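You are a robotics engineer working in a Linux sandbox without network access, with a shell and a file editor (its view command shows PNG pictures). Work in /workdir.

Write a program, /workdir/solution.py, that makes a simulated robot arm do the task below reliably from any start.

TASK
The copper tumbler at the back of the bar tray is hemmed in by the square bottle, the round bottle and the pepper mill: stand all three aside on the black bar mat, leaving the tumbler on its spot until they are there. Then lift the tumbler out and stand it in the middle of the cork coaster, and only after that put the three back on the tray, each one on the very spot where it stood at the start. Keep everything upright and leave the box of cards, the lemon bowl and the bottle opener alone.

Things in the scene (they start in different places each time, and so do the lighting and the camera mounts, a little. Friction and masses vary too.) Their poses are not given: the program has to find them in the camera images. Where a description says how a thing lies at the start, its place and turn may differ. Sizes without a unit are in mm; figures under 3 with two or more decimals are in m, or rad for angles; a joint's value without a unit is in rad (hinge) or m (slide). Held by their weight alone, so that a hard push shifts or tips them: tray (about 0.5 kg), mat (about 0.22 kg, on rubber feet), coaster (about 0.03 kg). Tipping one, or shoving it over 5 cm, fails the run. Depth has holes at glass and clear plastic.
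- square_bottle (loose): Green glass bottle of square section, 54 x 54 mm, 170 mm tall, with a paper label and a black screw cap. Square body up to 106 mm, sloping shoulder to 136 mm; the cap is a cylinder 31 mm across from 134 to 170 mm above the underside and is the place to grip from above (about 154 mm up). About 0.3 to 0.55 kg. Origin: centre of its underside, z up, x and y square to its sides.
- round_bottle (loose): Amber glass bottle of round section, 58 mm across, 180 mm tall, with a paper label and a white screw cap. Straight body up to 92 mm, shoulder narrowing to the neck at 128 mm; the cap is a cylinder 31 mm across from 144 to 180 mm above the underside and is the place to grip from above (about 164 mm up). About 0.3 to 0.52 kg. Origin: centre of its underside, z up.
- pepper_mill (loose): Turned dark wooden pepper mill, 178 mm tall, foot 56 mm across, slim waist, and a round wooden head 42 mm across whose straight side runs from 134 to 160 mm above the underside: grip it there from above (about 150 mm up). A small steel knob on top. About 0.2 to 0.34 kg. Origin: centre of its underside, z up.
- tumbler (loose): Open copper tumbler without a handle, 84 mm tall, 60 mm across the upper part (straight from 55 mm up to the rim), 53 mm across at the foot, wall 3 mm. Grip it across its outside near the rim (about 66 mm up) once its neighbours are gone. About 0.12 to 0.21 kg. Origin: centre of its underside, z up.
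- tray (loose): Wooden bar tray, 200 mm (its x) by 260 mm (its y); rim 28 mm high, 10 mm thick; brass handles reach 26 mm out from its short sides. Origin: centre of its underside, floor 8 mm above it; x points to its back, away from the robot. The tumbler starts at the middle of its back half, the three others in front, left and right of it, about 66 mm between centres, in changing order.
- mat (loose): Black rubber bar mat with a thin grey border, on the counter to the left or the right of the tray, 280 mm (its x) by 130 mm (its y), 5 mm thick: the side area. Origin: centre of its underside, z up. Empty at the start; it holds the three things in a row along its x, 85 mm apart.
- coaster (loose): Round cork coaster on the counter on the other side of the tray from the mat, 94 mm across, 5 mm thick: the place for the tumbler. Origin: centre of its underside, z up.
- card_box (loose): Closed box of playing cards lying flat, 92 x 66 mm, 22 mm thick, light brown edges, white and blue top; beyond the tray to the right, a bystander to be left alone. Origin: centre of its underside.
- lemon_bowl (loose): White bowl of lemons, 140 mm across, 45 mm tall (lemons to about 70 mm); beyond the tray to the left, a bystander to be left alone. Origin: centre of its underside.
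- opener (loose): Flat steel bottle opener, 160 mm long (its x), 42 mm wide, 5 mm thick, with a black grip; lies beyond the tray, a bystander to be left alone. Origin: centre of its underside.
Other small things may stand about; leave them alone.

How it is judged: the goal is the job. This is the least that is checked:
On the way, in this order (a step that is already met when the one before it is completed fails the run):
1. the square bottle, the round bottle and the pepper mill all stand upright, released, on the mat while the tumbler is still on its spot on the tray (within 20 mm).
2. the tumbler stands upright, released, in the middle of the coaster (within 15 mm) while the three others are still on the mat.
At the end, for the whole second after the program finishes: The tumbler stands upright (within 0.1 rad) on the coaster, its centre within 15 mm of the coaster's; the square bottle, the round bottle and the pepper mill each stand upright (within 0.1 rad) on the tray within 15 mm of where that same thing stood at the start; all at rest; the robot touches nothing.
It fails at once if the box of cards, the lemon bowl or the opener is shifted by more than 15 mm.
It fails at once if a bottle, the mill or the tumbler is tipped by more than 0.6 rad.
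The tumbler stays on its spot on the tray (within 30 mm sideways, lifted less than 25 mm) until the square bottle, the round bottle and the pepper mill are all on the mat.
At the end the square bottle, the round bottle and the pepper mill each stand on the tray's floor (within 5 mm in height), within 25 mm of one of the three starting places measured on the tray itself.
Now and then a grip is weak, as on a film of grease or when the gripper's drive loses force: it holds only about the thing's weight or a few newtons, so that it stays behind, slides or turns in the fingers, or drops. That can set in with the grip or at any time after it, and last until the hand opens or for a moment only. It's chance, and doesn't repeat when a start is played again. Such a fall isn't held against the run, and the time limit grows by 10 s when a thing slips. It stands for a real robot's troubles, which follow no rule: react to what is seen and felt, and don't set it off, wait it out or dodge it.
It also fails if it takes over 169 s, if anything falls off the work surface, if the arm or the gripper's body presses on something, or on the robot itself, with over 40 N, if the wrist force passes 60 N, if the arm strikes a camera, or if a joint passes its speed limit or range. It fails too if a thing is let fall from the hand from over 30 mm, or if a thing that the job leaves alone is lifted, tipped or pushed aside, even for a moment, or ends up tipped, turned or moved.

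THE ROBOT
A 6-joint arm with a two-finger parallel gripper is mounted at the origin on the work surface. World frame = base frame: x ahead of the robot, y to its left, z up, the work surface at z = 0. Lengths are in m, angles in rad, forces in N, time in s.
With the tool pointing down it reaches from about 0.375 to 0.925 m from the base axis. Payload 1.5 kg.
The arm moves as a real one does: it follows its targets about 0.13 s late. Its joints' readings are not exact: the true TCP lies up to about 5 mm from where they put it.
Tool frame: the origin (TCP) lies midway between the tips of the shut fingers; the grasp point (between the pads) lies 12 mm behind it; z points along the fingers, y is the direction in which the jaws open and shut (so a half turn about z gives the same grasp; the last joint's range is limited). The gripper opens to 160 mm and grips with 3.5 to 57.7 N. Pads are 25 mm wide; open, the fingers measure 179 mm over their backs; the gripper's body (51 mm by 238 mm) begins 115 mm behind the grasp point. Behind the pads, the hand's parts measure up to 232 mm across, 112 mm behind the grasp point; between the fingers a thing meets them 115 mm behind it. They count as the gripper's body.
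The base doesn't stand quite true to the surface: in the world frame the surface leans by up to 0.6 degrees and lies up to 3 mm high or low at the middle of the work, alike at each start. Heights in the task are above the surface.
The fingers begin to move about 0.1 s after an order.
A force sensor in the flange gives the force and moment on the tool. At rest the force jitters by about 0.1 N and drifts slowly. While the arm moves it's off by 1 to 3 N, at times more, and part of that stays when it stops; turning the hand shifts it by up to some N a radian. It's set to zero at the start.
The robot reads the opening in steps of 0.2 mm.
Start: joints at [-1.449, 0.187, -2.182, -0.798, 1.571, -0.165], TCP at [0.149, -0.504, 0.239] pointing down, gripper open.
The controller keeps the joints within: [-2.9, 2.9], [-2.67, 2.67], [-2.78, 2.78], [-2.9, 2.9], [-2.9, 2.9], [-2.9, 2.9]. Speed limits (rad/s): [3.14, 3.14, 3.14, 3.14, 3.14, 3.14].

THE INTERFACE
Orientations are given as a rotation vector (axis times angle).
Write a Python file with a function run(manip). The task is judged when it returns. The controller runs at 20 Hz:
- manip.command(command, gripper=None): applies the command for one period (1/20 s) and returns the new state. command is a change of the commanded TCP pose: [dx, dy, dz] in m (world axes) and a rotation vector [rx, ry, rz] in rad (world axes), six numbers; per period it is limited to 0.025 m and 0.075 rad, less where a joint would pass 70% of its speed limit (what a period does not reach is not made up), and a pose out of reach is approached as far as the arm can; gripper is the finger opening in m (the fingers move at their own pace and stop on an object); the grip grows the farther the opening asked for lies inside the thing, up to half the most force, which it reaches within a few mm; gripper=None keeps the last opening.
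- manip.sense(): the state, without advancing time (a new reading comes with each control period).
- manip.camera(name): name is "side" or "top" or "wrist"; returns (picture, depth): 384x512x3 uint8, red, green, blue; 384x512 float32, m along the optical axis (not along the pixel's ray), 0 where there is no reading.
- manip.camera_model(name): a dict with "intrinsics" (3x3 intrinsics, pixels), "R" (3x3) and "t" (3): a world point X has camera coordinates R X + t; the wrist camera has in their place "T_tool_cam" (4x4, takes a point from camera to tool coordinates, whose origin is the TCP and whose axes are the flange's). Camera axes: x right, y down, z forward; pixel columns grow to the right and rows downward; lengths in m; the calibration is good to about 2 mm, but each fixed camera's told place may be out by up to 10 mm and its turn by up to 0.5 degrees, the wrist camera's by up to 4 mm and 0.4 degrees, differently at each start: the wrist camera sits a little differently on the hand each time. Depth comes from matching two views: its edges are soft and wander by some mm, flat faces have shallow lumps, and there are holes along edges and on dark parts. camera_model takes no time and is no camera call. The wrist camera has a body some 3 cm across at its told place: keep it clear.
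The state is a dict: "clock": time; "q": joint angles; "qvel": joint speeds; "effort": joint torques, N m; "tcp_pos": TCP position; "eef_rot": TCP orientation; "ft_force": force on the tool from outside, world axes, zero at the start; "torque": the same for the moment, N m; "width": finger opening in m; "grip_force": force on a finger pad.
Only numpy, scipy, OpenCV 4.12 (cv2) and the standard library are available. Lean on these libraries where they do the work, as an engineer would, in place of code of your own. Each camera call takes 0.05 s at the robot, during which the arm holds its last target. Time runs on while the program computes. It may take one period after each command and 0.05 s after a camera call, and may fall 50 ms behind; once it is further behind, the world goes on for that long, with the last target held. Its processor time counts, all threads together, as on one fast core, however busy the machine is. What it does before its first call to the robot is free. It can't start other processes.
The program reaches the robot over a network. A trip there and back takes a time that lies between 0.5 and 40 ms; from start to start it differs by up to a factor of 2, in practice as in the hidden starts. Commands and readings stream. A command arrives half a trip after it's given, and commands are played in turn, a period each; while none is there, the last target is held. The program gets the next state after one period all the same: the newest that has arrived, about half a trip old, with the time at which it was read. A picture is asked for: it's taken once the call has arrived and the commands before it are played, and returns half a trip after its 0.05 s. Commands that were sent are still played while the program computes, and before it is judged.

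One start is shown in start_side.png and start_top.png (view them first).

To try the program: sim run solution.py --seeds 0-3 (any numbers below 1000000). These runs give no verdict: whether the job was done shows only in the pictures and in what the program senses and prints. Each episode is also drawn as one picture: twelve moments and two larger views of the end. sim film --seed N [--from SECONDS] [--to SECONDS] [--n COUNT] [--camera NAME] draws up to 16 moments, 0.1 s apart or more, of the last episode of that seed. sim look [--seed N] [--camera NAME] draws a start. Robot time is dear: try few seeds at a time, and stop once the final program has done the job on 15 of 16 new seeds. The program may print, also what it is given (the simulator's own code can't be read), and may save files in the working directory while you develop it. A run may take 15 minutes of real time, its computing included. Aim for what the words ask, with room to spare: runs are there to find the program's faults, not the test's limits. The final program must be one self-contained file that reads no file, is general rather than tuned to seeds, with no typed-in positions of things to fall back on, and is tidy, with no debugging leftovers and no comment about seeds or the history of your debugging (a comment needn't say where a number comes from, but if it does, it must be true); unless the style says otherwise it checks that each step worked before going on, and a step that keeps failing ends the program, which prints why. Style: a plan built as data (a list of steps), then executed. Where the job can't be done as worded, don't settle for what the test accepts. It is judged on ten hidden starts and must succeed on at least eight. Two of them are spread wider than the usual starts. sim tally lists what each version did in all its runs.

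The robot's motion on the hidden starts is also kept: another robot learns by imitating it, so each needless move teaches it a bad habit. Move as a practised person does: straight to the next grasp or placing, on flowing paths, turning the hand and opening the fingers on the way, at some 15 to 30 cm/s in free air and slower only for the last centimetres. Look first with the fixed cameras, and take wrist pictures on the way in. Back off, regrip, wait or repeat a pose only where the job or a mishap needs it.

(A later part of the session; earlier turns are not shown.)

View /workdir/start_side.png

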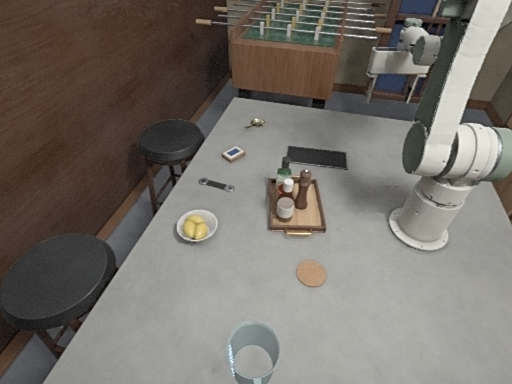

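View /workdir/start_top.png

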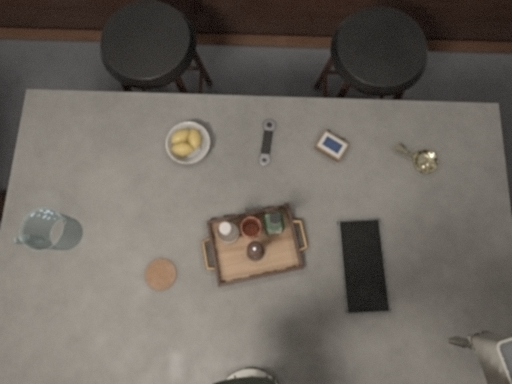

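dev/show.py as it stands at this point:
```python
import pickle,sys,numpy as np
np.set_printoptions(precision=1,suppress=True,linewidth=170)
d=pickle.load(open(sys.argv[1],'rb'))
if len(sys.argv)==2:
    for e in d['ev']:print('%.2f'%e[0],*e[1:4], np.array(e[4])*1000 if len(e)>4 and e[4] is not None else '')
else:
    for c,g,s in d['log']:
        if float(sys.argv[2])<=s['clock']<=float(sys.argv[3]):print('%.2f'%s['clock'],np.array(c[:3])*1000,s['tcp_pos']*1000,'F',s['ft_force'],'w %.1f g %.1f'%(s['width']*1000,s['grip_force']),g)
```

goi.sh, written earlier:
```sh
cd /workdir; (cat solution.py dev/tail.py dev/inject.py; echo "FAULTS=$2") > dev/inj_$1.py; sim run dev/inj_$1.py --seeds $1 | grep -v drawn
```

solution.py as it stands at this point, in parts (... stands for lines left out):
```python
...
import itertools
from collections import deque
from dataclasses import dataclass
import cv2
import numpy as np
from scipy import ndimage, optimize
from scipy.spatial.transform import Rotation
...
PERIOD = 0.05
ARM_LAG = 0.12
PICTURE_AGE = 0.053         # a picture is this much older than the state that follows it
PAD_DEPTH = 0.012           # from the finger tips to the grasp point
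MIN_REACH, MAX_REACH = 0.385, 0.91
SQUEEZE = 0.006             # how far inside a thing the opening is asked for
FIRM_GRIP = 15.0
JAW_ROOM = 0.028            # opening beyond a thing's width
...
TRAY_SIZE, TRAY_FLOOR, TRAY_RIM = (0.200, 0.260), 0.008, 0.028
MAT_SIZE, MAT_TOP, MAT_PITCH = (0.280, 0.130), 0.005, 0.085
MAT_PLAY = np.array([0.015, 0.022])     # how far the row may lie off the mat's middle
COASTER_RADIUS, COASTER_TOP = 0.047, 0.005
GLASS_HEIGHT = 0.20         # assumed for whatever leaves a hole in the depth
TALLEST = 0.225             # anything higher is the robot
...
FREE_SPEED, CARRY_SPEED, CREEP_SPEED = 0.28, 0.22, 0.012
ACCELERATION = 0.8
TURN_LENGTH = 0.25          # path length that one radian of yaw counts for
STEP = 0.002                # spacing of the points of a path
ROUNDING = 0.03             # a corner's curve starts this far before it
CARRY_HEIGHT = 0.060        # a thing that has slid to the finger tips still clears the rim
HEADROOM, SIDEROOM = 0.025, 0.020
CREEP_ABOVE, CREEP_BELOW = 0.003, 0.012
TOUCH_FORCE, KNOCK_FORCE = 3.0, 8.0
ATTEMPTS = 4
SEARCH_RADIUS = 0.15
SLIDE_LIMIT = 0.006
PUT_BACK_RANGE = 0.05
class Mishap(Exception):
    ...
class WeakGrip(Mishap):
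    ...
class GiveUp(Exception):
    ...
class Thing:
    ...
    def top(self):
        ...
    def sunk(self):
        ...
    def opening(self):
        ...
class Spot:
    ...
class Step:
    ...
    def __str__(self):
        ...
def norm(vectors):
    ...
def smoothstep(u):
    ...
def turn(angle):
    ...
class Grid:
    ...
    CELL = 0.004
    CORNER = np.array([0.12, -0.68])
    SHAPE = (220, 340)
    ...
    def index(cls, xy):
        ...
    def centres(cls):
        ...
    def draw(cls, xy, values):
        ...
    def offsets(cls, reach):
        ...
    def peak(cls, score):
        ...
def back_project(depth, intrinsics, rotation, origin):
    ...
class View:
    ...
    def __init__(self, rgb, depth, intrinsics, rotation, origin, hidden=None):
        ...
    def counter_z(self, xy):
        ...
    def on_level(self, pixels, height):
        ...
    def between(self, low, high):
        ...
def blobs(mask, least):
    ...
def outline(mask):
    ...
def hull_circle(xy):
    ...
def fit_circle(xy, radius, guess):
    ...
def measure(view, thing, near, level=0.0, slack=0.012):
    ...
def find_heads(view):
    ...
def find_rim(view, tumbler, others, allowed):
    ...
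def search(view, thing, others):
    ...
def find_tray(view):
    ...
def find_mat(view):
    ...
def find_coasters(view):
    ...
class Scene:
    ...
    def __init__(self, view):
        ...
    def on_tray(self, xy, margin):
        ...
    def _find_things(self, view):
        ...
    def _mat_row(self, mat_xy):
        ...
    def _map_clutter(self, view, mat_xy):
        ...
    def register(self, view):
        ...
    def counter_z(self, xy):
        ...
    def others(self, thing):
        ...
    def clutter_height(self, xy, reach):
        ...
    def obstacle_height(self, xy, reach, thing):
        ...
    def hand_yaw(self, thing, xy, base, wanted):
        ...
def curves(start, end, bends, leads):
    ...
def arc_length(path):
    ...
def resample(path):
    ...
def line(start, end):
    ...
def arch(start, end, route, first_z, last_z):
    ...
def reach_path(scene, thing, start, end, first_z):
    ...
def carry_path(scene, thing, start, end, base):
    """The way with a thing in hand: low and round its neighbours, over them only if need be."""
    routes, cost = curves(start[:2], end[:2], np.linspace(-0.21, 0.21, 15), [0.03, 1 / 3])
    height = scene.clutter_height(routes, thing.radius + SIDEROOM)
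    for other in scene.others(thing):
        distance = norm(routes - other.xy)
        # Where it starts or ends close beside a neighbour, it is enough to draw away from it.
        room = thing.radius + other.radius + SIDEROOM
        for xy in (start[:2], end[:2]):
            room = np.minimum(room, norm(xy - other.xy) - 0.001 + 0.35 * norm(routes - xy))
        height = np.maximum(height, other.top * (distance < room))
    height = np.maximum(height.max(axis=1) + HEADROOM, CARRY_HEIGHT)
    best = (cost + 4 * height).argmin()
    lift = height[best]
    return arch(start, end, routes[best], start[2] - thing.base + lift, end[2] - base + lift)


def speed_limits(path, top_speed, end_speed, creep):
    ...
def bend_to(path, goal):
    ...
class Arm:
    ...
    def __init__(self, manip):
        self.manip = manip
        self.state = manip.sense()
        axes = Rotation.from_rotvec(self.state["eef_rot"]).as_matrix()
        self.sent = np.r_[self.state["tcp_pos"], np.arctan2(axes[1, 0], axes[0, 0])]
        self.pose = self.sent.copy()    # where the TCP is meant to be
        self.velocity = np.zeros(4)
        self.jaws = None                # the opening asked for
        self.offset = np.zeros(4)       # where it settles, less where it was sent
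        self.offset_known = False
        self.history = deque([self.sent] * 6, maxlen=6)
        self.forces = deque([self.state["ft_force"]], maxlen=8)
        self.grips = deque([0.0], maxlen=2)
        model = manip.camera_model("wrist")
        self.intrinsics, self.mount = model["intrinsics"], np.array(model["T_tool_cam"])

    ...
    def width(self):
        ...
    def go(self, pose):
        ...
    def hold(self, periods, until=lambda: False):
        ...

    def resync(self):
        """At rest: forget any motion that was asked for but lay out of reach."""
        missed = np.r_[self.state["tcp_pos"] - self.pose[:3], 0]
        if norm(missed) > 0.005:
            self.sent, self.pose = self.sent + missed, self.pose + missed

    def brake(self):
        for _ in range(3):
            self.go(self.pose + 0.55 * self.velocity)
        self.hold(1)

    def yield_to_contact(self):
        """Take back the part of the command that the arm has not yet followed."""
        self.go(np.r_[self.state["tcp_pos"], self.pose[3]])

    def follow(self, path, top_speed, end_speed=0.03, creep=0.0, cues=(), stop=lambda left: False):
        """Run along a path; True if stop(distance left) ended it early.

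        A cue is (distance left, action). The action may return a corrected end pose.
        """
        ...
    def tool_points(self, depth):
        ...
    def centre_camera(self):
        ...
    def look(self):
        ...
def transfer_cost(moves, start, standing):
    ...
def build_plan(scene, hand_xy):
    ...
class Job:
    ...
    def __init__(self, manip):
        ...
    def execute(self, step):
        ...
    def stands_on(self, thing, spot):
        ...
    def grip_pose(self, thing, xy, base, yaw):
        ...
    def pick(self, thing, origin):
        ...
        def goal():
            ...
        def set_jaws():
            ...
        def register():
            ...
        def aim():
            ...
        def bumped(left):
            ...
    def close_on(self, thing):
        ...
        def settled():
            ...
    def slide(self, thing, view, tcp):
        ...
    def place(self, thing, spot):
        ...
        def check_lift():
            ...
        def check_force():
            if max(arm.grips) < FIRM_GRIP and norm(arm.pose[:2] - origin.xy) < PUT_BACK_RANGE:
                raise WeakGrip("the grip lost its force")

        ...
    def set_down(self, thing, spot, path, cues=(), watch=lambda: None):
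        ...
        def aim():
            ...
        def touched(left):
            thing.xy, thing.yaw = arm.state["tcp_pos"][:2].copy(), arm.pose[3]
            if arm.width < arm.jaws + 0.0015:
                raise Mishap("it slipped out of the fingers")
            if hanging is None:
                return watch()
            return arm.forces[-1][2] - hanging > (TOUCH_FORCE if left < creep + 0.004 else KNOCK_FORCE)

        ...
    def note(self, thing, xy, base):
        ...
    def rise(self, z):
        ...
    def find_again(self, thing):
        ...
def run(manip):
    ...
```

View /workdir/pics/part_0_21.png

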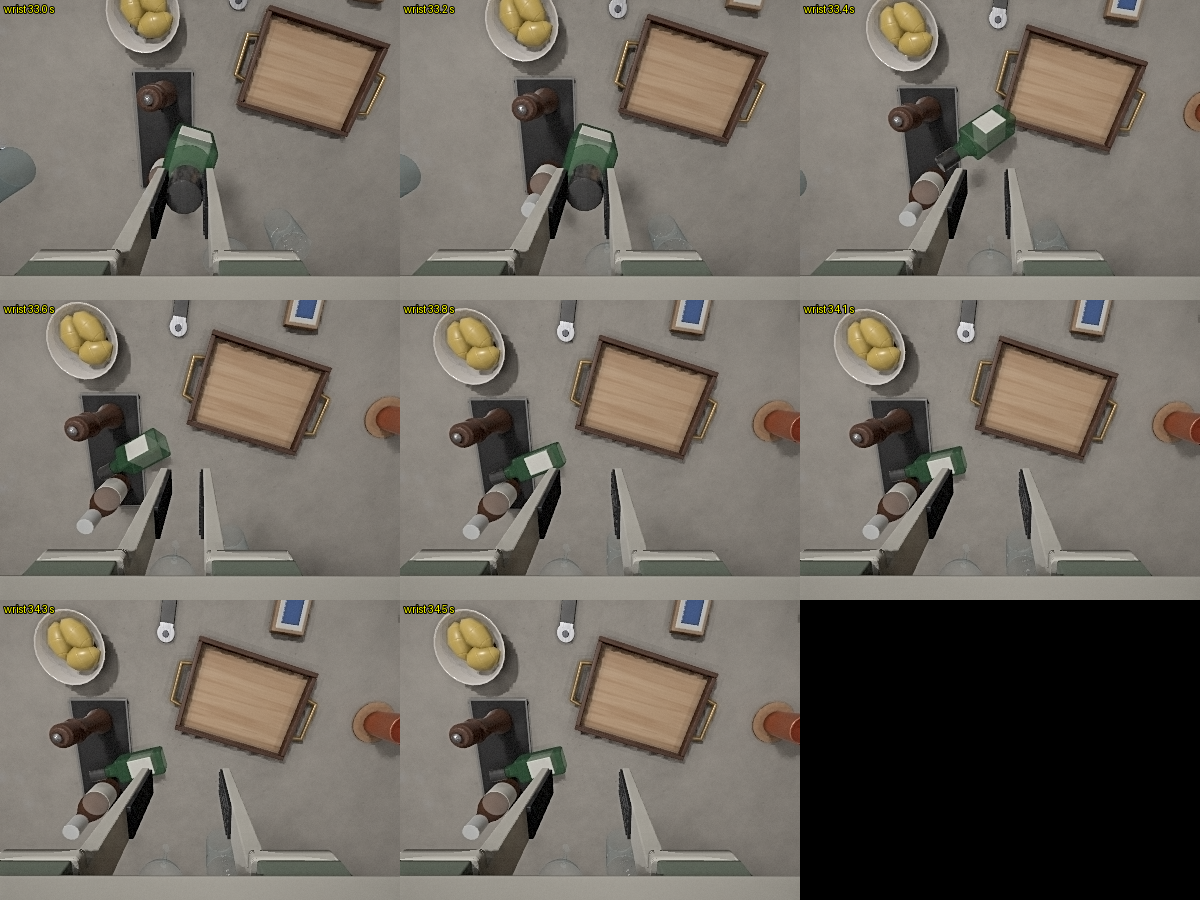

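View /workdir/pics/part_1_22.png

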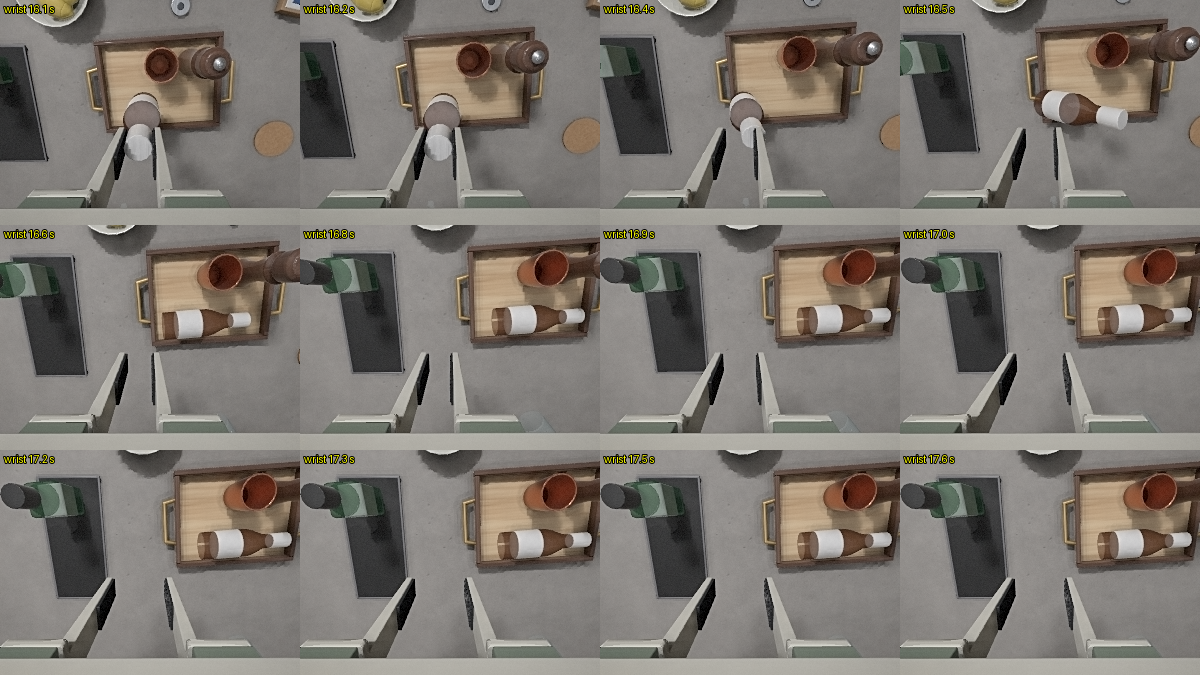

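```bash
cd /workdir; python3 - <<'E'
s=open('/workdir/solution.py').read()
def rep(a,b):
    global s
    assert s.count(a)==1,a
    s=s.replace(a,b)
def span(a,b,c):
    global s
    i=s.index(a);j=s.index(b,i);s=s[:i]+c+s[j:]
span("    for other in scene.others(thing):\n        distance = norm(routes","    lift = height[best]",'''    from_ends = [(xy, norm(routes - xy)) for xy in (start[:2], end[:2])]
    crowding = np.zeros(height.shape)
    for other in scene.others(thing):
        distance = norm(routes - other.xy)
        # Close beside a neighbour at either end, it must at least slide past and had better draw away.
        needed = liked = thing.radius + other.radius + SIDEROOM
        for xy, travelled in from_ends:
            gap = norm(xy - other.xy)
            needed = np.minimum(needed, np.hypot(gap, 0.8 * travelled) - 0.002)
            liked = np.minimum(liked, gap + 0.35 * travelled)
        height = np.maximum(height, other.top * (distance < needed))
        crowding = np.maximum(crowding, np.minimum(liked - distance, 0.01))
    height = np.maximum(height.max(axis=1) + HEADROOM, CARRY_HEIGHT)
    best = (cost + 4 * height + 10 * crowding.max(axis=1)).argmin()
''')
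rep('''    def brake(self):
        for _ in range(3):
            self.go(self.pose + 0.55 * self.velocity)
        self.hold(1)
''','''    def brake(self):
        """Come to a halt: gently sideways, at once downwards."""
        glide = self.velocity * [1, 1, self.velocity[2] > 0, 1]
        pose = self.pose.copy()
        pose[2] = max(pose[2], self.state["tcp_pos"][2])
        for share in (0.55, 0.3, 0.15, 0.0):
            pose = pose + share * glide
            self.go(pose)
''')
rep('''            if arm.width < arm.jaws + 0.0015:
                raise''','''            if arm.width < arm.jaws + 0.0015 or max(arm.grips) < 0.1:
                arm.jaws = thing.opening
                arm.brake()
                self.rise(scene.counter_z(thing.xy) + TRAY_FLOOR + thing.height + 0.015)
                raise''')
rep("self.grips = deque([0.0], maxlen=2)","self.grips = deque([0.0], maxlen=4)")
rep("if max(arm.grips) < FIRM_GRIP and norm(arm.pose[:2] - origin.xy) < PUT_BACK_RANGE:","weak = max(arm.grips[-1], arm.grips[-2]) < FIRM_GRIP\n            if weak and norm(arm.pose[:2] - origin.xy) < PUT_BACK_RANGE:")
open('/workdir/solution.py','w').write(s)
E
python3 dev/off.py | cut -c1-130; sed -n '/^def transfer_cost/,$p' solution.py
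```

```text
0.17 0.00 0.015 ['pep 239/52', 'squ 216/52', 'rou 226/52', 'tum 236/52 Y0.0,0.3', 'rou 220/55', 'squ 225/55', 'pep 222/55']
0.16 0.00 0.016 ['pep 239/52', 'squ 208/52', 'rou 218/52', 'tum 217/53 Y-0.0,0.2', 'rou 210/57', 'squ 217/57', 'pep 212/56']
0.16 0.00 0.015 ['rou 239/52', 'pep 233/53', 'squ 226/52', 'tum 235/52', 'squ 218/57', 'pep 231/55', 'rou 231/56']
0.16 0.00 0.015 ['pep 239/52', 'squ 209/52', 'rou 219/52', 'tum 228/52', 'rou 211/57', 'squ 219/56', 'pep 214/56']
0.16 0.00 0.016 ['rou 239/52', 'pep 215/53', 'squ 207/53', 'tum 209/52', 'squ 202/55', 'pep 213/55', 'rou 214/55']
0.16 0.00 0.015 ['squ 239/54', 'rou 230/54', 'pep 229/54', 'tum 229/52', 'pep 224/55', 'rou 230/55', 'squ 229/55']
0.16 0.00 0.015 ['rou 239/53', 'squ 223/53', 'pep 224/52', 'tum 223/52 Y0.1,0.6', 'pep 217/56', 'squ 214/55', 'rou 224/55']
0.16 0.00 0.015 ['squ 239/52', 'pep 224/52', 'rou 227/52', 'tum 223/54', 'rou 216/60', 'pep 226/58', 'squ 213/57']
0.16 0.00 0.015 ['rou 239/52', 'squ 225/52', 'pep 227/52', 'tum 234/52', 'pep 219/57', 'squ 216/56', 'rou 225/55']
0.16 0.00 0.015 ['rou 239/52', 'squ 219/52', 'pep 222/52', 'tum 219/52', 'pep 213/58', 'squ 211/57', 'rou 220/56']
0.16 0.00 0.015 ['squ 239/52', 'rou 219/53', 'pep 218/53', 'tum 226/52', 'pep 213/55', 'rou 217/55', 'squ 218/55']
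0.16 0.00 0.015 ['rou 239/52', 'pep 225/52', 'squ 219/52', 'tum 227/53', 'squ 210/57', 'pep 221/56', 'rou 222/56']
0.16 0.00 0.015 ['rou 239/52', 'pep 223/52', 'squ 217/52', 'tum 216/52', 'squ 218/56', 'pep 219/56', 'rou 221/56']
0.15 0.00 0.015 ['rou 239/52', 'squ 226/52', 'pep 228/52', 'tum 226/52 Y-0.1,0.1', 'pep 220/57', 'squ 217/55', 'rou 227/55']
0.16 0.00 0.015 ['squ 239/53', 'pep 219/53', 'rou 221/53', 'tum 222/52 Y-0.0,0.2', 'rou 216/55', 'pep 221/55', 'squ 211/55']
0.16 0.00 0.015 ['pep 239/52', 'rou 225/52', 'squ 220/52', 'tum 225/54', 'squ 207/58', 'rou 221/57', 'pep 225/57']
0.15 0.00 0.015 ['pep 239/52', 'squ 222/52', 'rou 232/52', 'tum 231/52', 'rou 224/57', 'squ 231/55', 'pep 228/55']
0.16 0.00 0.015 ['rou 239/52', 'pep 220/52', 'squ 212/52', 'tum 222/53', 'squ 204/56', 'pep 216/56', 'rou 217/56']
0.15 0.00 0.015 ['squ 239/54', 'pep 216/54', 'rou 217/54', 'tum 221/52', 'rou 214/55', 'pep 217/55', 'squ 214/55']
0.15 0.00 0.015 ['pep 239/52', 'rou 222/52', 'squ 217/52', 'tum 221/52', 'squ 204/59', 'rou 218/57', 'pep 222/56']
0.15 0.00 0.015 ['squ 239/52', 'rou 219/52', 'pep 219/52', 'tum 226/52', 'pep 210/57', 'rou 216/56', 'squ 219/56']
0.15 0.00 0.015 ['pep 239/52', 'rou 226/52', 'squ 222/52', 'tum 227/54', 'squ 209/57', 'rou 223/56', 'pep 226/56']
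0.16 0.00 0.015 ['rou 239/52', 'pep 218/52', 'squ 210/52', 'tum 218/53', 'squ 201/58', 'pep 213/57', 'rou 214/57']
0.15 0.00 0.015 ['squ 239/52', 'pep 220/52', 'rou 224/52', 'tum 229/55', 'rou 213/59', 'pep 223/58', 'squ 209/57']
0.16 0.00 0.015 ['rou 239/53', 'pep 227/54', 'squ 218/54', 'tum 232/52', 'squ 214/55', 'pep 225/55', 'rou 226/55']
0.15 0.00 0.014 ['pep 239/52', 'squ 214/52', 'rou 224/52', 'tum 223/52', 'rou 216/57', 'squ 223/56', 'pep 220/56']
0.15 0.00 0.014 ['pep 239/52', 'squ 218/52', 'rou 228/52', 'tum 227/52', 'rou 221/56', 'squ 227/55', 'pep 224/55']
0.15 0.00 0.015 ['rou 239/52', 'pep 223/52', 'squ 216/52', 'tum 223/54', 'squ 206/59', 'pep 217/58', 'rou 219/57']
0.15 0.00 0.015 ['rou 239/53', 'squ 226/53', 'pep 226/52', 'tum 226/52 Y-0.0,-0.3', 'pep 219/55', 'squ 216/55', 'rou 227/55']
0.15 0.00 0.014 ['rou 239/52', 'squ 225/52', 'pep 227/52', 'tum 226/52', 'pep 220/55', 'squ 217/55', 'rou 226/55']
0.15 0.00 0.014 ['rou 239/53', 'pep 224/53', 'squ 216/53', 'tum 229/52', 'squ 210/55', 'pep 222/55', 'rou 224/55']
0.15 0.00 0.015 ['rou 239/52', 'pep 220/52', 'squ 212/52', 'tum 214/52', 'squ 206/55', 'pep 217/55', 'rou 218/55']
0.15 0.00 0.014 ['rou 239/52', 'squ 221/52', 'pep 222/52', 'tum 222/52', 'pep 216/55', 'squ 212/55', 'rou 222/55']
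0.15 0.00 0.014 ['rou 239/52', 'pep 222/52', 'squ 215/109', 'tum 221/54', 'squ 203/61', 'pep 215/59', 'rou 217/58']
0.15 0.00 0.014 ['rou 239/52', 'squ 215/52', 'pep 218/52', 'tum 217/53', 'pep 211/56', 'squ 207/56', 'rou 216/55']
0.15 0.00 0.015 ['squ 239/54', 'pep 221/54', 'rou 223/54', 'tum 226/52', 'rou 219/55', 'pep 223/55', 'squ 220/55']
0.15 0.00 0.015 ['pep 239/52', 'rou 225/52', 'squ 223/52', 'tum 235/52', 'squ 209/57', 'rou 224/55', 'pep 226/56']
0.15 0.00 0.014 ['squ 239/52', 'rou 230/52', 'pep 230/52', 'tum 235/52', 'pep 219/59', 'rou 226/56', 'squ 229/56']
0.15 0.00 0.015 ['pep 239/52', 'rou 219/52', 'squ 216/52', 'tum 229/53', 'squ 203/57', 'rou 217/56', 'pep 220/56']
0.15 0.00 0.015 ['squ 239/52', 'rou 229/53', 'pep 229/52', 'tum 238/52', 'pep 222/55', 'rou 227/55', 'squ 229/55']
0.15 0.00 0.015 ['pep 239/52', 'squ 225/52', 'rou 236/52', 'tum 235/52', 'rou 229/56', 'squ 235/57', 'pep 230/56']
0.15 0.00 0.014 ['pep 239/52', 'squ 221/52', 'rou 231/52', 'tum 231/52', 'rou 224/56', 'squ 230/55', 'pep 226/55']
0.15 0.00 0.015 ['pep 239/53', 'squ 219/54', 'rou 228/54', 'tum 230/52', 'rou 224/55', 'squ 227/55', 'pep 226/55']
0.15 0.00 0.015 ['squ 239/53', 'pep 222/53', 'rou 224/53', 'tum 226/52', 'rou 219/55', 'pep 224/55', 'squ 213/55']
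0.16 0.00 0.015 ['rou 239/52', 'squ 214/52', 'pep 216/109', 'tum 216/52', 'pep 210/55', 'squ 206/55', 'rou 215/55']
0.16 0.00 0.015 ['rou 239/52', 'squ 228/53', 'pep 229/52', 'tum 228/52 Y0.1,0.3', 'pep 222/55', 'squ 219/55', 'rou 229/55']
0.16 0.00 0.015 ['squ 239/52', 'pep 226/52', 'rou 228/52', 'tum 235/52', 'rou 220/57', 'pep 228/55', 'squ 216/55']
0.16 0.00 0.015 ['pep 239/52', 'rou 220/52', 'squ 216/52', 'tum 221/53', 'squ 204/57', 'rou 217/56', 'pep 221/56']
0.16 0.00 0.015 ['squ 239/52', 'rou 225/52', 'pep 225/52', 'tum 230/54', 'pep 214/59', 'rou 220/58', 'squ 225/57']
0.16 0.00 0.015 ['squ 239/52', 'rou 226/52', 'pep 226/52', 'tum 223/53', 'pep 216/58', 'rou 223/56', 'squ 225/56']
0.16 0.00 0.015 ['rou 239/52', 'pep 221/52', 'squ 213/52', 'tum 224/52', 'squ 206/56', 'pep 218/55', 'rou 220/55']
0.16 0.00 0.015 ['rou 239/53', 'squ 222/53', 'pep 223/54', 'tum 233/52 Y-0.0,-0.8', 'pep 219/55', 'squ 214/55', 'rou 223/55']
0.16 0.00 0.015 ['squ 239/52', 'pep 231/52', 'rou 233/52', 'tum 233/52', 'rou 226/56', 'pep 233/55', 'squ 221/55']
[[ 0.38   0.53  -0.121 -0.419  0.013  0.081]
 [ 0.407  0.554 -0.107 -0.419  0.015  0.084]
 [ 0.483  0.657 -0.014 -0.07   0.018  0.092]
 [ 0.579  0.728  0.103  0.419  0.021  0.096]
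 [ 0.606  0.772  0.109  0.419  0.022  0.099]]
def transfer_cost(moves, start, standing):
    """Length of a series of (thing, goal) moves, with a penalty for others in the direct way."""
    cost, standing = 0.0, dict(standing)
    for thing, goal in moves:
        origin = standing.pop(thing)
        line = np.linspace(origin, goal, 20)
        cost += norm(origin - start) + norm(goal - origin)
        for other, xy in standing.items():
            cost += 4 * max(thing.radius + other.radius + 0.005 - norm(line - xy).min(), 0)
        standing[thing] = start = goal
    return cost


def build_plan(scene, hand_xy):
    """Three things to the mat, the tumbler to the coaster, and the three back."""
    homes = scene.homes
    standing = {thing: thing.xy for thing in scene.things}
    across = turn(scene.heading)[:, 1]
    order = sorted(scene.three, key=lambda thing: abs((thing.xy - scene.slots[1].xy) @ across))
    out = min((list(zip(order, slots)) for slots in itertools.permutations(scene.slots)),
              key=lambda pairs: transfer_cost([(thing, slot.xy) for thing, slot in pairs],
                                              hand_xy, standing))
    return ([Step(thing, homes[thing], slot) for thing, slot in out]
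            + [Step(scene.tumbler, homes[scene.tumbler], scene.coaster)]
            + [Step(thing, slot, homes[thing]) for thing, slot in reversed(out)])


class Job:
    """Executes steps, checks each one, and tries again after a mishap."""

    def __init__(self, manip):
        rgb, depth = manip.camera("top")
        model = manip.camera_model("top")
        rotation = np.array(model["R"]).T
        self.scene = Scene(View(rgb, depth, model["intrinsics"], rotation, -rotation @ model["t"]))
        self.arm = Arm(manip)
        self.arm.centre_camera()
        self.clear_z = self.arm.pose[2]     # where the fingers are above what they last held

    def execute(self, step):
        for attempt in range(ATTEMPTS):
            try:
                if attempt:
                    self.find_again(step.thing)
                    if self.stands_on(step.thing, step.target):
                        return
                self.pick(step.thing, step.origin)
                self.place(step.thing, step.target)
                return
            except Mishap as mishap:
                print(f"{self.arm.state['clock']:.1f} s, {step}: {mishap}")
        raise GiveUp(f"{step} failed {ATTEMPTS} times")

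    def stands_on(self, thing, spot):
        return norm(thing.xy - spot.xy) < spot.tolerance and abs(thing.base - spot.base) < 0.006

    def grip_pose(self, thing, xy, base, yaw):
        return np.r_[xy, self.scene.counter_z(xy) + base + thing.grip_height - PAD_DEPTH, yaw]

    def pick(self, thing, origin):
        """Reach for a thing, aiming with the wrist camera on the way, and grip it."""
        arm, scene = self.arm, self.scene
        untouched = thing.yaw is None
        yaw = scene.hand_yaw(thing, thing.xy, thing.base, scene.heading if untouched else thing.yaw)

        def goal():
            return self.grip_pose(thing, thing.xy, thing.base, yaw)

        def set_jaws():
            arm.jaws = thing.opening

        def register():
            scene.register(arm.look()[0])
            return goal()

        def aim():
            view, _ = arm.look()
            seen = measure(view, thing, thing.xy, thing.base)
            if seen is None or abs(seen[1] - thing.base) > 0.008:
                raise Mishap("it is not seen standing where it was")
            scene.plane, thing.xy = view.plane, seen[0]
            return goal()

        def bumped(left):
            return left < 0.05 and arm.forces[-1][2] - arm.forces[0][2] > KNOCK_FORCE

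        if norm(goal()[:3] - arm.pose[:3]) > 0.005:
            path = reach_path(scene, thing, arm.pose, goal(), max(self.clear_z, arm.pose[2]))
            cues = [(arc_length(path)[-1] - (self.clear_z - arm.pose[2]), set_jaws),
                    (thing.sunk + 0.03, aim)]
            if not scene.registered:
                cues.append((0.20, register))
            if arm.follow(path, FREE_SPEED, cues=cues, stop=bumped):
                arm.yield_to_contact()
                raise Mishap("the fingers met something on the way down")
        if untouched:
            origin.xy, origin.yaw = thing.xy.copy(), yaw
        thing.yaw = yaw
        self.close_on(thing)

    def close_on(self, thing):
        arm = self.arm
        widths = deque([np.inf], maxlen=2)

        def settled():
            widths.append(arm.width)
            return arm.state["grip_force"] > FIRM_GRIP and np.ptp(widths) < 0.0005

        arm.jaws = thing.grip_width - SQUEEZE
        arm.hold(14, settled)
        if abs(arm.width - thing.grip_width) > 0.004:
            raise Mishap(f"the fingers closed to {arm.width * 1000:.0f} mm")
        if arm.state["grip_force"] < FIRM_GRIP:
            raise Mishap("the grip is weak")

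    def slide(self, thing, view, tcp):
        """How far the thing in hand has slid down, and the height of its underside."""
        level = tcp[2] - self.grip_pose(thing, tcp[:2], 0.0, 0.0)[2]
        seen = measure(view, thing, tcp[:2], level)
        return (0.0, level) if seen is None else (level - seen[1], seen[1])

    def place(self, thing, spot):
        """Carry the thing in hand to a spot; put it back if the grip fails as it is lifted."""
        arm, scene = self.arm, self.scene
        origin = Spot("its last place", thing.xy, thing.base, 0.0, thing.yaw)
        yaw = spot.yaw
        if yaw is None:
            yaw = scene.hand_yaw(thing, spot.xy, spot.base, scene.heading)
        end = self.grip_pose(thing, spot.xy, spot.base - CREEP_BELOW, yaw)
        path = carry_path(scene, thing, arm.pose, end, spot.base - CREEP_BELOW)

        def check_lift():
            slid, underside = self.slide(thing, *arm.look())
            if slid > SLIDE_LIMIT:
                if underside < origin.base + 0.004:
                    raise Mishap("it stayed behind")
                raise WeakGrip("it slid in the fingers")

        def check_force():
            weak = max(arm.grips[-1], arm.grips[-2]) < FIRM_GRIP
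            if weak and norm(arm.pose[:2] - origin.xy) < PUT_BACK_RANGE:
                raise WeakGrip("the grip lost its force")

        try:
            lifted = arc_length(path)[-1] - CARRY_HEIGHT + 0.012
            self.set_down(thing, spot, path, [(lifted, check_lift)], check_force)
        except WeakGrip:
            arm.brake()
            passed = norm(path[:, :3] - arm.pose[:3]).argmin()
            below = path[0] - [0, 0, CREEP_BELOW, 0]
            self.set_down(thing, origin, resample(np.vstack([arm.pose, path[:passed][::-1], below])))
            raise
        if not self.stands_on(thing, spot):
            raise Mishap(f"it stands {norm(thing.xy - spot.xy) * 1000:.0f} mm off its place")
        thing.base = spot.base

    def set_down(self, thing, spot, path, cues=(), watch=lambda: None):
        """Follow a path down to a spot until the thing is felt to stand, let go, and see it stand."""
        arm, scene = self.arm, self.scene
        end = path[-1]
        creep = CREEP_BELOW + CREEP_ABOVE
        hanging = None      # the vertical force while the thing hangs free

        def aim():
            nonlocal hanging, end
            hanging = np.median(np.array(arm.forces)[:, 2])
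            view, tcp = arm.look()
            scene.plane = view.plane
            if spot is scene.coaster:
                near = [xy for xy in find_coasters(view) if norm(xy - spot.xy) < 0.02]
                spot.xy = near[0] if near else spot.xy
            slid, _ = self.slide(thing, view, tcp)
            base = spot.base + (slid if slid > CREEP_ABOVE else 0.0)
            end = self.grip_pose(thing, spot.xy, base - CREEP_BELOW, end[3])
            return end

        def touched(left):
            thing.xy, thing.yaw = arm.state["tcp_pos"][:2].copy(), arm.pose[3]
            if arm.width < arm.jaws + 0.0015 or max(arm.grips) < 0.1:
                arm.jaws = thing.opening
                arm.brake()
                self.rise(scene.counter_z(thing.xy) + TRAY_FLOOR + thing.height + 0.015)
                raise Mishap("it slipped out of the fingers")
            if hanging is None:
                return watch()
            return arm.forces[-1][2] - hanging > (TOUCH_FORCE if left < creep + 0.004 else KNOCK_FORCE)

        cues = [*cues, (CREEP_BELOW + CARRY_HEIGHT, aim)]
        arm.follow(path, CARRY_SPEED, CREEP_SPEED, creep, cues, touched)
        if arm.pose[2] > end[2] + creep + 0.004:
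            # A force this early may be no contact: feel the rest of the way down.
            arm.yield_to_contact()
            arm.follow(line(arm.pose, end), 2 * CREEP_SPEED, CREEP_SPEED, stop=lambda _: touched(0))
        arm.jaws = thing.opening
        arm.yield_to_contact()
        arm.hold(12, lambda: arm.width > thing.grip_width + 0.008)
        seen = measure(arm.look()[0], thing, thing.xy, spot.base)
        arm.resync()
        if seen is None:
            raise Mishap("it is not seen standing after the release")
        self.note(thing, *seen)

    def note(self, thing, xy, base):
        thing.xy, thing.base = xy, base
        self.clear_z = self.scene.counter_z(xy) + thing.top + 0.04

    def rise(self, z):
        if z > self.arm.pose[2] + 0.005:
            goal = np.r_[self.arm.pose[:2], z, self.arm.pose[3]]
            self.arm.follow(line(self.arm.pose, goal), FREE_SPEED, 0.05)

    def find_again(self, thing):
        """After a mishap: let go, and look for the thing from here, then from higher up."""
        arm, scene = self.arm, self.scene
        arm.jaws = thing.opening
        arm.brake()
        for height in (0.0, 0.25, 0.32):
            self.rise(scene.counter_z(thing.xy) + height)
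            last = None
            for _ in range(4):
                arm.hold(4)
                view, _ = arm.look()
                seen = search(view, thing, scene.others(thing))
                if seen and last and norm(seen[0] - last[0]) < 0.0015:
                    scene.plane = view.plane
                    self.note(thing, *seen)
                    return
                last = seen
        raise GiveUp(f"the {thing.name} is not found standing upright")


def run(manip):
    try:
        job = Job(manip)
        for step in build_plan(job.scene, job.arm.pose[:2]):
            job.execute(step)
        job.rise(job.clear_z)
        job.arm.hold(3)
        print("done")
    except GiveUp as reason:
        print(f"stopped: {reason}")
```

```bash
cd /workdir; python3 - <<'E'
s=open('/workdir/solution.py').read()
def rep(a,b):
    global s
    assert s.count(a)==1,a
    s=s.replace(a,b)
def span(a,b,c):
    global s
    i=s.index(a);j=s.index(b,i);s=s[:i]+c+s[j:]
rep("line = np.linspace(origin, goal, 20)","way = np.linspace(origin, goal, 20)");rep("norm(line - xy)","norm(way - xy)")
span("        if norm(goal()[:3] - arm.pose[:3]) > 0.005:","        if untouched:",'''        if norm(thing.xy - arm.pose[:2]) < 0.008:   # the hand is already over it after a mishap
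            path, cues = line(arm.pose, goal()), []
        else:
            path = reach_path(scene, thing, arm.pose, goal(), max(self.clear_z, arm.pose[2]))
            cues = [(arc_length(path)[-1] - (self.clear_z - arm.pose[2]), set_jaws),
                    (thing.sunk + 0.03, aim)]
            if not scene.registered:
                cues.append((0.20, register))
        if arc_length(path)[-1] > 0.004 and arm.follow(path, FREE_SPEED, cues=cues, stop=bumped):
            arm.yield_to_contact()
            self.rise(arm.pose[2] + 0.02)
            raise Mishap("the fingers met something on the way down")
''')
span("        for height in (0.0, 0.25, 0.32):","def run(",'''        found = self.watch_settle(thing)
        for back, height in ((0.04, 0.26), (0.09, 0.32)):
            if not found:
                xy = thing.xy - back * turn(arm.pose[3])[:, 0]
                xy *= max(MIN_REACH / norm(xy), 1)
                end = np.r_[xy, max(scene.counter_z(xy) + height, arm.pose[2]), arm.pose[3]]
                route = np.array([arm.pose[:2], xy])
                arm.follow(arch(arm.pose, end, route, end[2], end[2]), FREE_SPEED, 0.05)
                found = self.watch_settle(thing)
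        if not found:
            raise GiveUp(f"the {thing.name} is not found standing upright")

    def watch_settle(self, thing):
        """True once two pictures in a row show the thing standing in the same place."""
        last = None
        for attempt in range(8):
            self.arm.hold(3)
            view, _ = self.arm.look()
            seen = search(view, thing, self.scene.others(thing))
            if seen and last and norm(seen[0] - last[0]) < 0.0015:
                self.scene.plane = view.plane
                self.note(thing, *seen)
                return True
            if attempt >= 2 and not seen and not last:
                break
            last = seen
        return False


''')
rep("""                if attempt:
                    self.find_again(step.thing)
                    if self.stands_on(step.thing, step.target):
                        return
                self.pick(step.thing, step.origin)
                self.place(step.thing, step.target)
                return
            except Mishap as mishap:
                print(f"{self.arm.state['clock']:.1f} s, {step}: {mishap}")
""","""                if attempt:
                    self.find_again(step.thing)
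                if not self.stands_on(step.thing, step.target):
                    self.pick(step.thing, step.origin)
                    self.place(step.thing, step.target)
                self.report(step, f"done, {norm(step.thing.xy - step.target.xy) * 1000:.0f} mm off")
                return
            except Mishap as mishap:
                self.report(step, mishap)
""")
rep("    def stands_on(",'''    def report(self, step, outcome):
        print(f"{self.arm.state['clock']:.1f} s, {step}: {outcome}")

    def stands_on(''')
rep("""        job.arm.hold(3)
        print("done")
""","""        job.arm.hold(3)
""")
open('/workdir/solution.py','w').write(s)
E
bash dev/goi.sh 21 "{1:(0.15,0.3,0.0005),3:(1.9,0.2,0.002),5:(0.3,0.1,0.0005),6:(0.1,0.05,0.0005),7:(1.3,0.2,0.002)}" > o1 &
bash dev/goi.sh 23 "{1:(1.45,0.2,0.002),3:(0.15,0.5,0.0004),6:(1.5,0.2,0.002),8:(0.35,0.1,0.0004),10:(0.6,0.15,0.002)}" > o2 & wait; cat o1 o2; rm o1 o2
```

```text
seed 21: ran (47.24 s, 0.52 s of it while the program computed)
  peaks (forces smoothed over 0.04 s; joint_speed as a share of its limit): {'wrist_N': 8.31, 'joint_speed': 0.32}
  printed:
      inject 4.5 1 (0.15, 0.3, 0.0005)
    5.4 s, pepper mill from the tray to the mat: it slipped out of the fingers
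    10.5 s, pepper mill from the tray to the mat: done, 0 mm off
      inject 15.1 3 (1.9, 0.2, 0.002)
    15.7 s, round bottle from the tray to the mat: it slipped out of the fingers
    19.9 s, round bottle from the tray to the mat: done, 2 mm off
      inject 23.4 5 (0.3, 0.1, 0.0005)
    26.6 s, square bottle from the tray to the mat: done, 2 mm off
      inject 29.6 6 (0.1, 0.05, 0.0005)
    32.6 s, tumbler from the tray to the coaster: done, 1 mm off
      inject 37.7 7 (1.3, 0.2, 0.002)
    38.2 s, square bottle from the mat to the tray: it slipped out of the fingers
    stopped: the square bottle is not found standing upright
    END err [389.2, 301.5, 274.4] tumbler 3.8 tray [0. 0.] mingrip-events [23.6, 29.8, 30.4]
    /workdir/data/r_1799223347243.pkl
1 run
seed 23: ran (61.73 s, 0.57 s of it while the program computed)
  peaks (forces smoothed over 0.04 s; joint_speed as a share of its limit): {'wrist_N': 11.88, 'joint_speed': 0.32}
  printed:
      inject 5.2 1 (1.45, 0.2, 0.002)
    5.8 s, square bottle from the tray to the mat: it slipped out of the fingers
    9.8 s, square bottle from the tray to the mat: done, 2 mm off
      inject 12.7 3 (0.15, 0.5, 0.0004)
    14.0 s, pepper mill from the tray to the mat: the grip lost its force
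    18.7 s, pepper mill from the tray to the mat: done, 1 mm off
    25.6 s, round bottle from the tray to the mat: done, 2 mm off
    29.6 s, tumbler from the tray to the coaster: it slipped out of the fingers
    34.7 s, tumbler from the tray to the coaster: done, 1 mm off
      inject 38.9 8 (0.35, 0.1, 0.0004)
    42.4 s, round bottle from the mat to the tray: done, 1 mm off
    48.8 s, pepper mill from the mat to the tray: done, 1 mm off
      inject 52.2 10 (0.6, 0.15, 0.002)
    52.7 s, square bottle from the mat to the tray: it slipped out of the fingers
    stopped: the square bottle is not found standing upright
    END err [90.4, 1.9, 0.4] tumbler 2.1 tray [0. 0.] mingrip-events [28.7, 39.0]
    /workdir/data/r_1799223363978.pkl
1 run
```

```bash
cd /workdir; python3 dev/show.py data/r_1799223363978.pkl 28.2 31.5 | cut -c1-100; python3 dev/show.py data/r_1799223363978.pkl | grep tumb; sim film --seed 23 --from 52.2 --to 53.6 --n 8 --camera wrist; sim film --seed 21 --from 37.7 --to 39.1 --n 8 --camera wrist
```

```text
28.21 [0. 0. 0.] [523.3 -19.6  67. ] F [-2.6  2.6 -0. ] w 88.0 g 0.0 0.054
28.26 [0. 0. 0.] [523.2 -19.6  65.8] F [-2.6  2.8  0.1] w 88.0 g 0.0 0.054
28.31 [0. 0. 0.] [523.1 -19.6  65.4] F [-2.7  3.1 -0.2] w 84.7 g 0.0 0.054
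28.36 [0. 0. 0.] [523.4 -19.6  65.7] F [-2.8  3.   0.2] w 77.0 g 0.0 0.054
28.41 [0. 0. 0.] [523.7 -19.7  65.9] F [-2.9  2.6  0.1] w 67.6 g 0.0 0.054
28.46 [0. 0. 0.] [523.6 -19.5  65.9] F [-3.6  2.3  1. ] w 60.4 g 28.9 0.054
28.51 [0. 0. 0.] [523.6 -19.5  65.9] F [-2.8  2.7  0.4] w 60.4 g 28.9 0.054
28.56 [-0.   0.   0.8] [523.6 -19.5  65.9] F [-2.8  2.7  0.2] w 60.4 g 28.9 0.054
28.61 [0.  0.  1.9] [523.5 -19.5  65.9] F [-2.7  3.   0.2] w 60.4 g 28.9 0.054
28.66 [0.  0.  3.6] [523.2 -19.6  65.9] F [-2.7  2.2 -1.4] w 60.6 g 15.5 0.054
28.71 [0.  0.  5.6] [522.2 -19.6  66.4] F [-3.5  2.1 -2.4] w 60.7 g 11.6 0.054
28.76 [0.  0.  7.6] [521.5 -19.4  68.5] F [-3.4  2.4 -2.2] w 58.6 g 0.4 0.054
28.81 [0.  0.  4.2] [521.  -19.3  72.7] F [-3.4  2.7 -2.7] w 58.4 g 11.1 0.054
28.86 [0.  0.  2.3] [520.9 -19.3  78.8] F [-4.5  2.9 -1.2] w 58.4 g 11.2 0.054
28.91 [0.  0.  1.1] [522.1 -19.3  85.6] F [-4.3  2.5 -0.1] w 58.3 g 11.2 0.054
28.96 [0. 0. 0.] [523.4 -19.5  90.5] F [-3.2  3.2  0.5] w 56.9 g 1.4 0.054
29.01 [-0.   0.  -0.7] [524.  -19.7  93.1] F [-3.4  3.   1.2] w 55.0 g 0.0 0.054
29.06 [-0.   0.   1.3] [524.  -19.8  93.7] F [-3.   2.6  0.9] w 54.4 g 0.0 0.088
29.11 [-0.  0.  0.] [523.1 -19.6  92.7] F [-2.7  3.2 -0.4] w 54.1 g 0.0 0.088
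29.16 [-0.  0.  0.] [522.2 -19.5  92.1] F [-3.2  3.2 -1. ] w 57.4 g 0.0 0.088
29.21 [0. 0. 0.] [522.4 -19.3  92.2] F [-2.2  3.2  0.4] w 65.2 g 0.0 0.088
29.26 [0.  0.  0.8] [522.4 -19.5  92.2] F [-3.   3.1  0.2] w 74.4 g 0.0 0.088
29.31 [0.  0.  1.9] [522.3 -19.4  92.1] F [-3.   3.4  0.4] w 82.9 g 0.0 0.088
29.36 [0.  0.  3.6] [522.  -19.4  92.1] F [-3.1  3.1  0.1] w 86.2 g 0.0 0.088
29.41 [0.  0.  5.2] [521.4 -19.4  92.9] F [-3.7  2.8 -1.2] w 87.4 g 0.0 0.088
29.46 [0.  0.  3.7] [521.1 -19.2  95.3] F [-3.2  2.8 -1.3] w 87.7 g 0.0 0.088
29.51 [0.  0.  2.9] [521.3 -19.2  99.6] F [-3.8  3.1 -1.8] w 87.9 g 0.0 0.088
29.56 [0.  0.  0.6] [522.6 -19.4 105. ] F [-3.6  3.  -0.4] w 88.0 g 0.0 0.088
29.61 [0.  0.  0.4] [523.9 -19.6 109.8] F [-2.8  2.4  0.8] w 88.0 g 0.0 0.088
29.66 [0.  0.  0.2] [524.7 -19.8 112.6] F [-2.7  2.8  0.7] w 88.0 g 0.0 0.088
29.71 [0.  0.  0.1] [524.3 -19.8 113.3] F [-2.8  3.   0.2] w 88.0 g 0.0 0.088
29.76 [0. 0. 0.] [523.5 -19.6 112.7] F [-3.3  2.7 -0.5] w 88.0 g 0.0 0.088
29.81 [0. 0. 0.] [523.  -19.5 112.2] F [-2.9  3.  -0.7] w 88.0 g 0.0 0.088
29.86 [0. 0. 0.] [523.1 -19.5 112.4] F [-3.3  2.8 -0.3] w 88.0 g 0.0 0.088
29.91 [0. 0. 0.] [523.2 -19.5 112.4] F [-3.4  2.9  0.1] w 88.0 g 0.0 0.088
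30.02 [0. 0. 0.] [522.9 -19.5 112. ] F [-3.8  2.8 -0.2] w 88.0 g 0.0 0.088
30.07 [0. 0. 0.] [522.9 -19.5 112. ] F [-3.7  2.6 -0.2] w 88.0 g 0.0 0.088
30.12 [0. 0. 0.] [522.8 -19.4 111.9] F [-3.6  2.8 -0.1] w 88.0 g 0.0 0.088
30.23 [-0.   0.  -0.7] [522.9 -19.5 111.9] F [-3.8  2.8 -0. ] w 88.0 g 0.0 0.088
30.27 [-0.1  0.  -1.9] [522.9 -19.4 111.9] F [-3.4  3.   0. ] w 88.0 g 0.0 0.088
30.32 [-0.2  0.  -3.6] [523.  -19.4 111.5] F [-3.6  3.1  0.2] w 88.0 g 0.0 0.088
30.38 [-0.2  0.  -5.6] [523.6 -19.5 110.7] F [-3.4  3.5  0.5] w 88.0 g 0.0 0.088
30.43 [-0.3  0.  -7.6] [524.5 -19.7 108.8] F [-3.4  2.8  1.9] w 88.0 g 0.0 0.088
30.48 [-0.3  0.  -7.5] [524.7 -19.7 104.7] F [-2.8  3.1  1.9] w 88.0 g 0.0 0.088
30.52 [-0.2  0.  -5.6] [524.3 -19.7  98.2] F [-3.   3.   1.1] w 88.0 g 0.0 0.088
30.57 [-0.2  0.  -4.5] [523.1 -19.5  90.3] F [-3.4  3.3  0.1] w 88.0 g 0.0 0.088
30.62 [-0.2  0.  -3.5] [521.6 -19.3  82.6] F [-2.9  2.7 -1.4] w 88.0 g 0.0 0.088
30.68 [-0.1  0.  -2.7] [520.6 -19.   76.5] F [-3.9  2.7 -1.1] w 88.0 g 0.0 0.088
30.73 [-0.1  0.  -2.2] [520.4 -19.   72.1] F [-3.4  2.8  0. ] w 88.0 g 0.0 0.088
30.77 [-0.1  0.  -1.7] [520.5 -19.   69. ] F [-3.2  2.8 -0.2] w 88.0 g 0.0 0.088
30.82 [-0.   0.  -0.1] [520.7 -19.   67. ] F [-4.   3.3  0.1] w 88.0 g 0.0 0.088
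30.88 [0. 0. 0.] [520.9 -19.1  65.5] F [-3.4  3.5 -0.2] w 88.0 g 0.0 0.054
30.93 [0. 0. 0.] [520.8 -19.1  64.7] F [-3.2  3.   0.2] w 88.0 g 0.0 0.054
30.98 [0. 0. 0.] [520.9 -19.   64.7] F [-2.8  2.8  0.5] w 84.7 g 0.0 0.054
31.02 [0. 0. 0.] [521.4 -19.1  65.2] F [-3.2  2.6  0.9] w 77.0 g 0.0 0.054
31.07 [0. 0. 0.] [521.4 -19.2  65.2] F [-2.7  2.6  0.4] w 67.6 g 0.0 0.054
31.12 [0. 0. 0.] [521.2 -19.1  65.1] F [-3.1  3.5  0.3] w 59.2 g 0.4 0.054
31.18 [0. 0. 0.] [521.2 -19.1  65.1] F [-2.9  2.8  0.1] w 58.3 g 28.8 0.054
31.23 [0. 0. 0.] [521.2 -19.1  65.1] F [-2.8  2.7 -0.3] w 58.3 g 28.8 0.054
31.27 [ 0.  -0.   0.8] [521.2 -19.1  65.1] F [-2.8  2.9 -0.1] w 58.3 g 28.8 0.054
31.32 [0.  0.  1.9] [521.2 -19.1  65.1] F [-2.7  2.6 -0.5] w 58.3 g 28.8 0.054
31.38 [0.  0.  3.6] [520.7 -19.   65.1] F [-3.2  2.7 -2.3] w 58.3 g 28.8 0.054
31.43 [0.  0.  5.6] [519.9 -18.9  65.7] F [-3.7  2.9 -3.1] w 58.3 g 28.8 0.054
31.48 [0.  0.  7.6] [519.2 -18.9  67.9] F [-3.6  3.4 -3.5] w 58.3 g 28.8 0.054
0.22 measure tumbler [ -1.2   2.4 -12.2] [518.8 -25.6]
27.66 measure tumbler [ 2.1  1.5 -0.5] [522.9 -19.8]
29.97 measure tumbler [0.7 0.6 7.7] [520.7 -19.4]
30.18 measure tumbler [0.9 0.5 7.7] [520.9 -19.5]
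31.74 measure tumbler [-0.4  0.  -0.4] [518.4 -17.5]
33.36 measure tumbler [-0.4  0.   0.5] [402.  281.9]
34.67 measure tumbler [0.5 0.1 0.2] [391.3 316.1]
60.17 measure tumbler [ -1.2   2.4 -12.2] [518.8 -25.6]
60.17 measure tumbler [ 0.2  2.  -9.2] [391.2 307.9]
picture: /workdir/pics/part_2_23.png
picture: /workdir/pics/part_3_21.png
```

View /workdir/pics/part_2_23.png

View /workdir/pics/part_3_21.png

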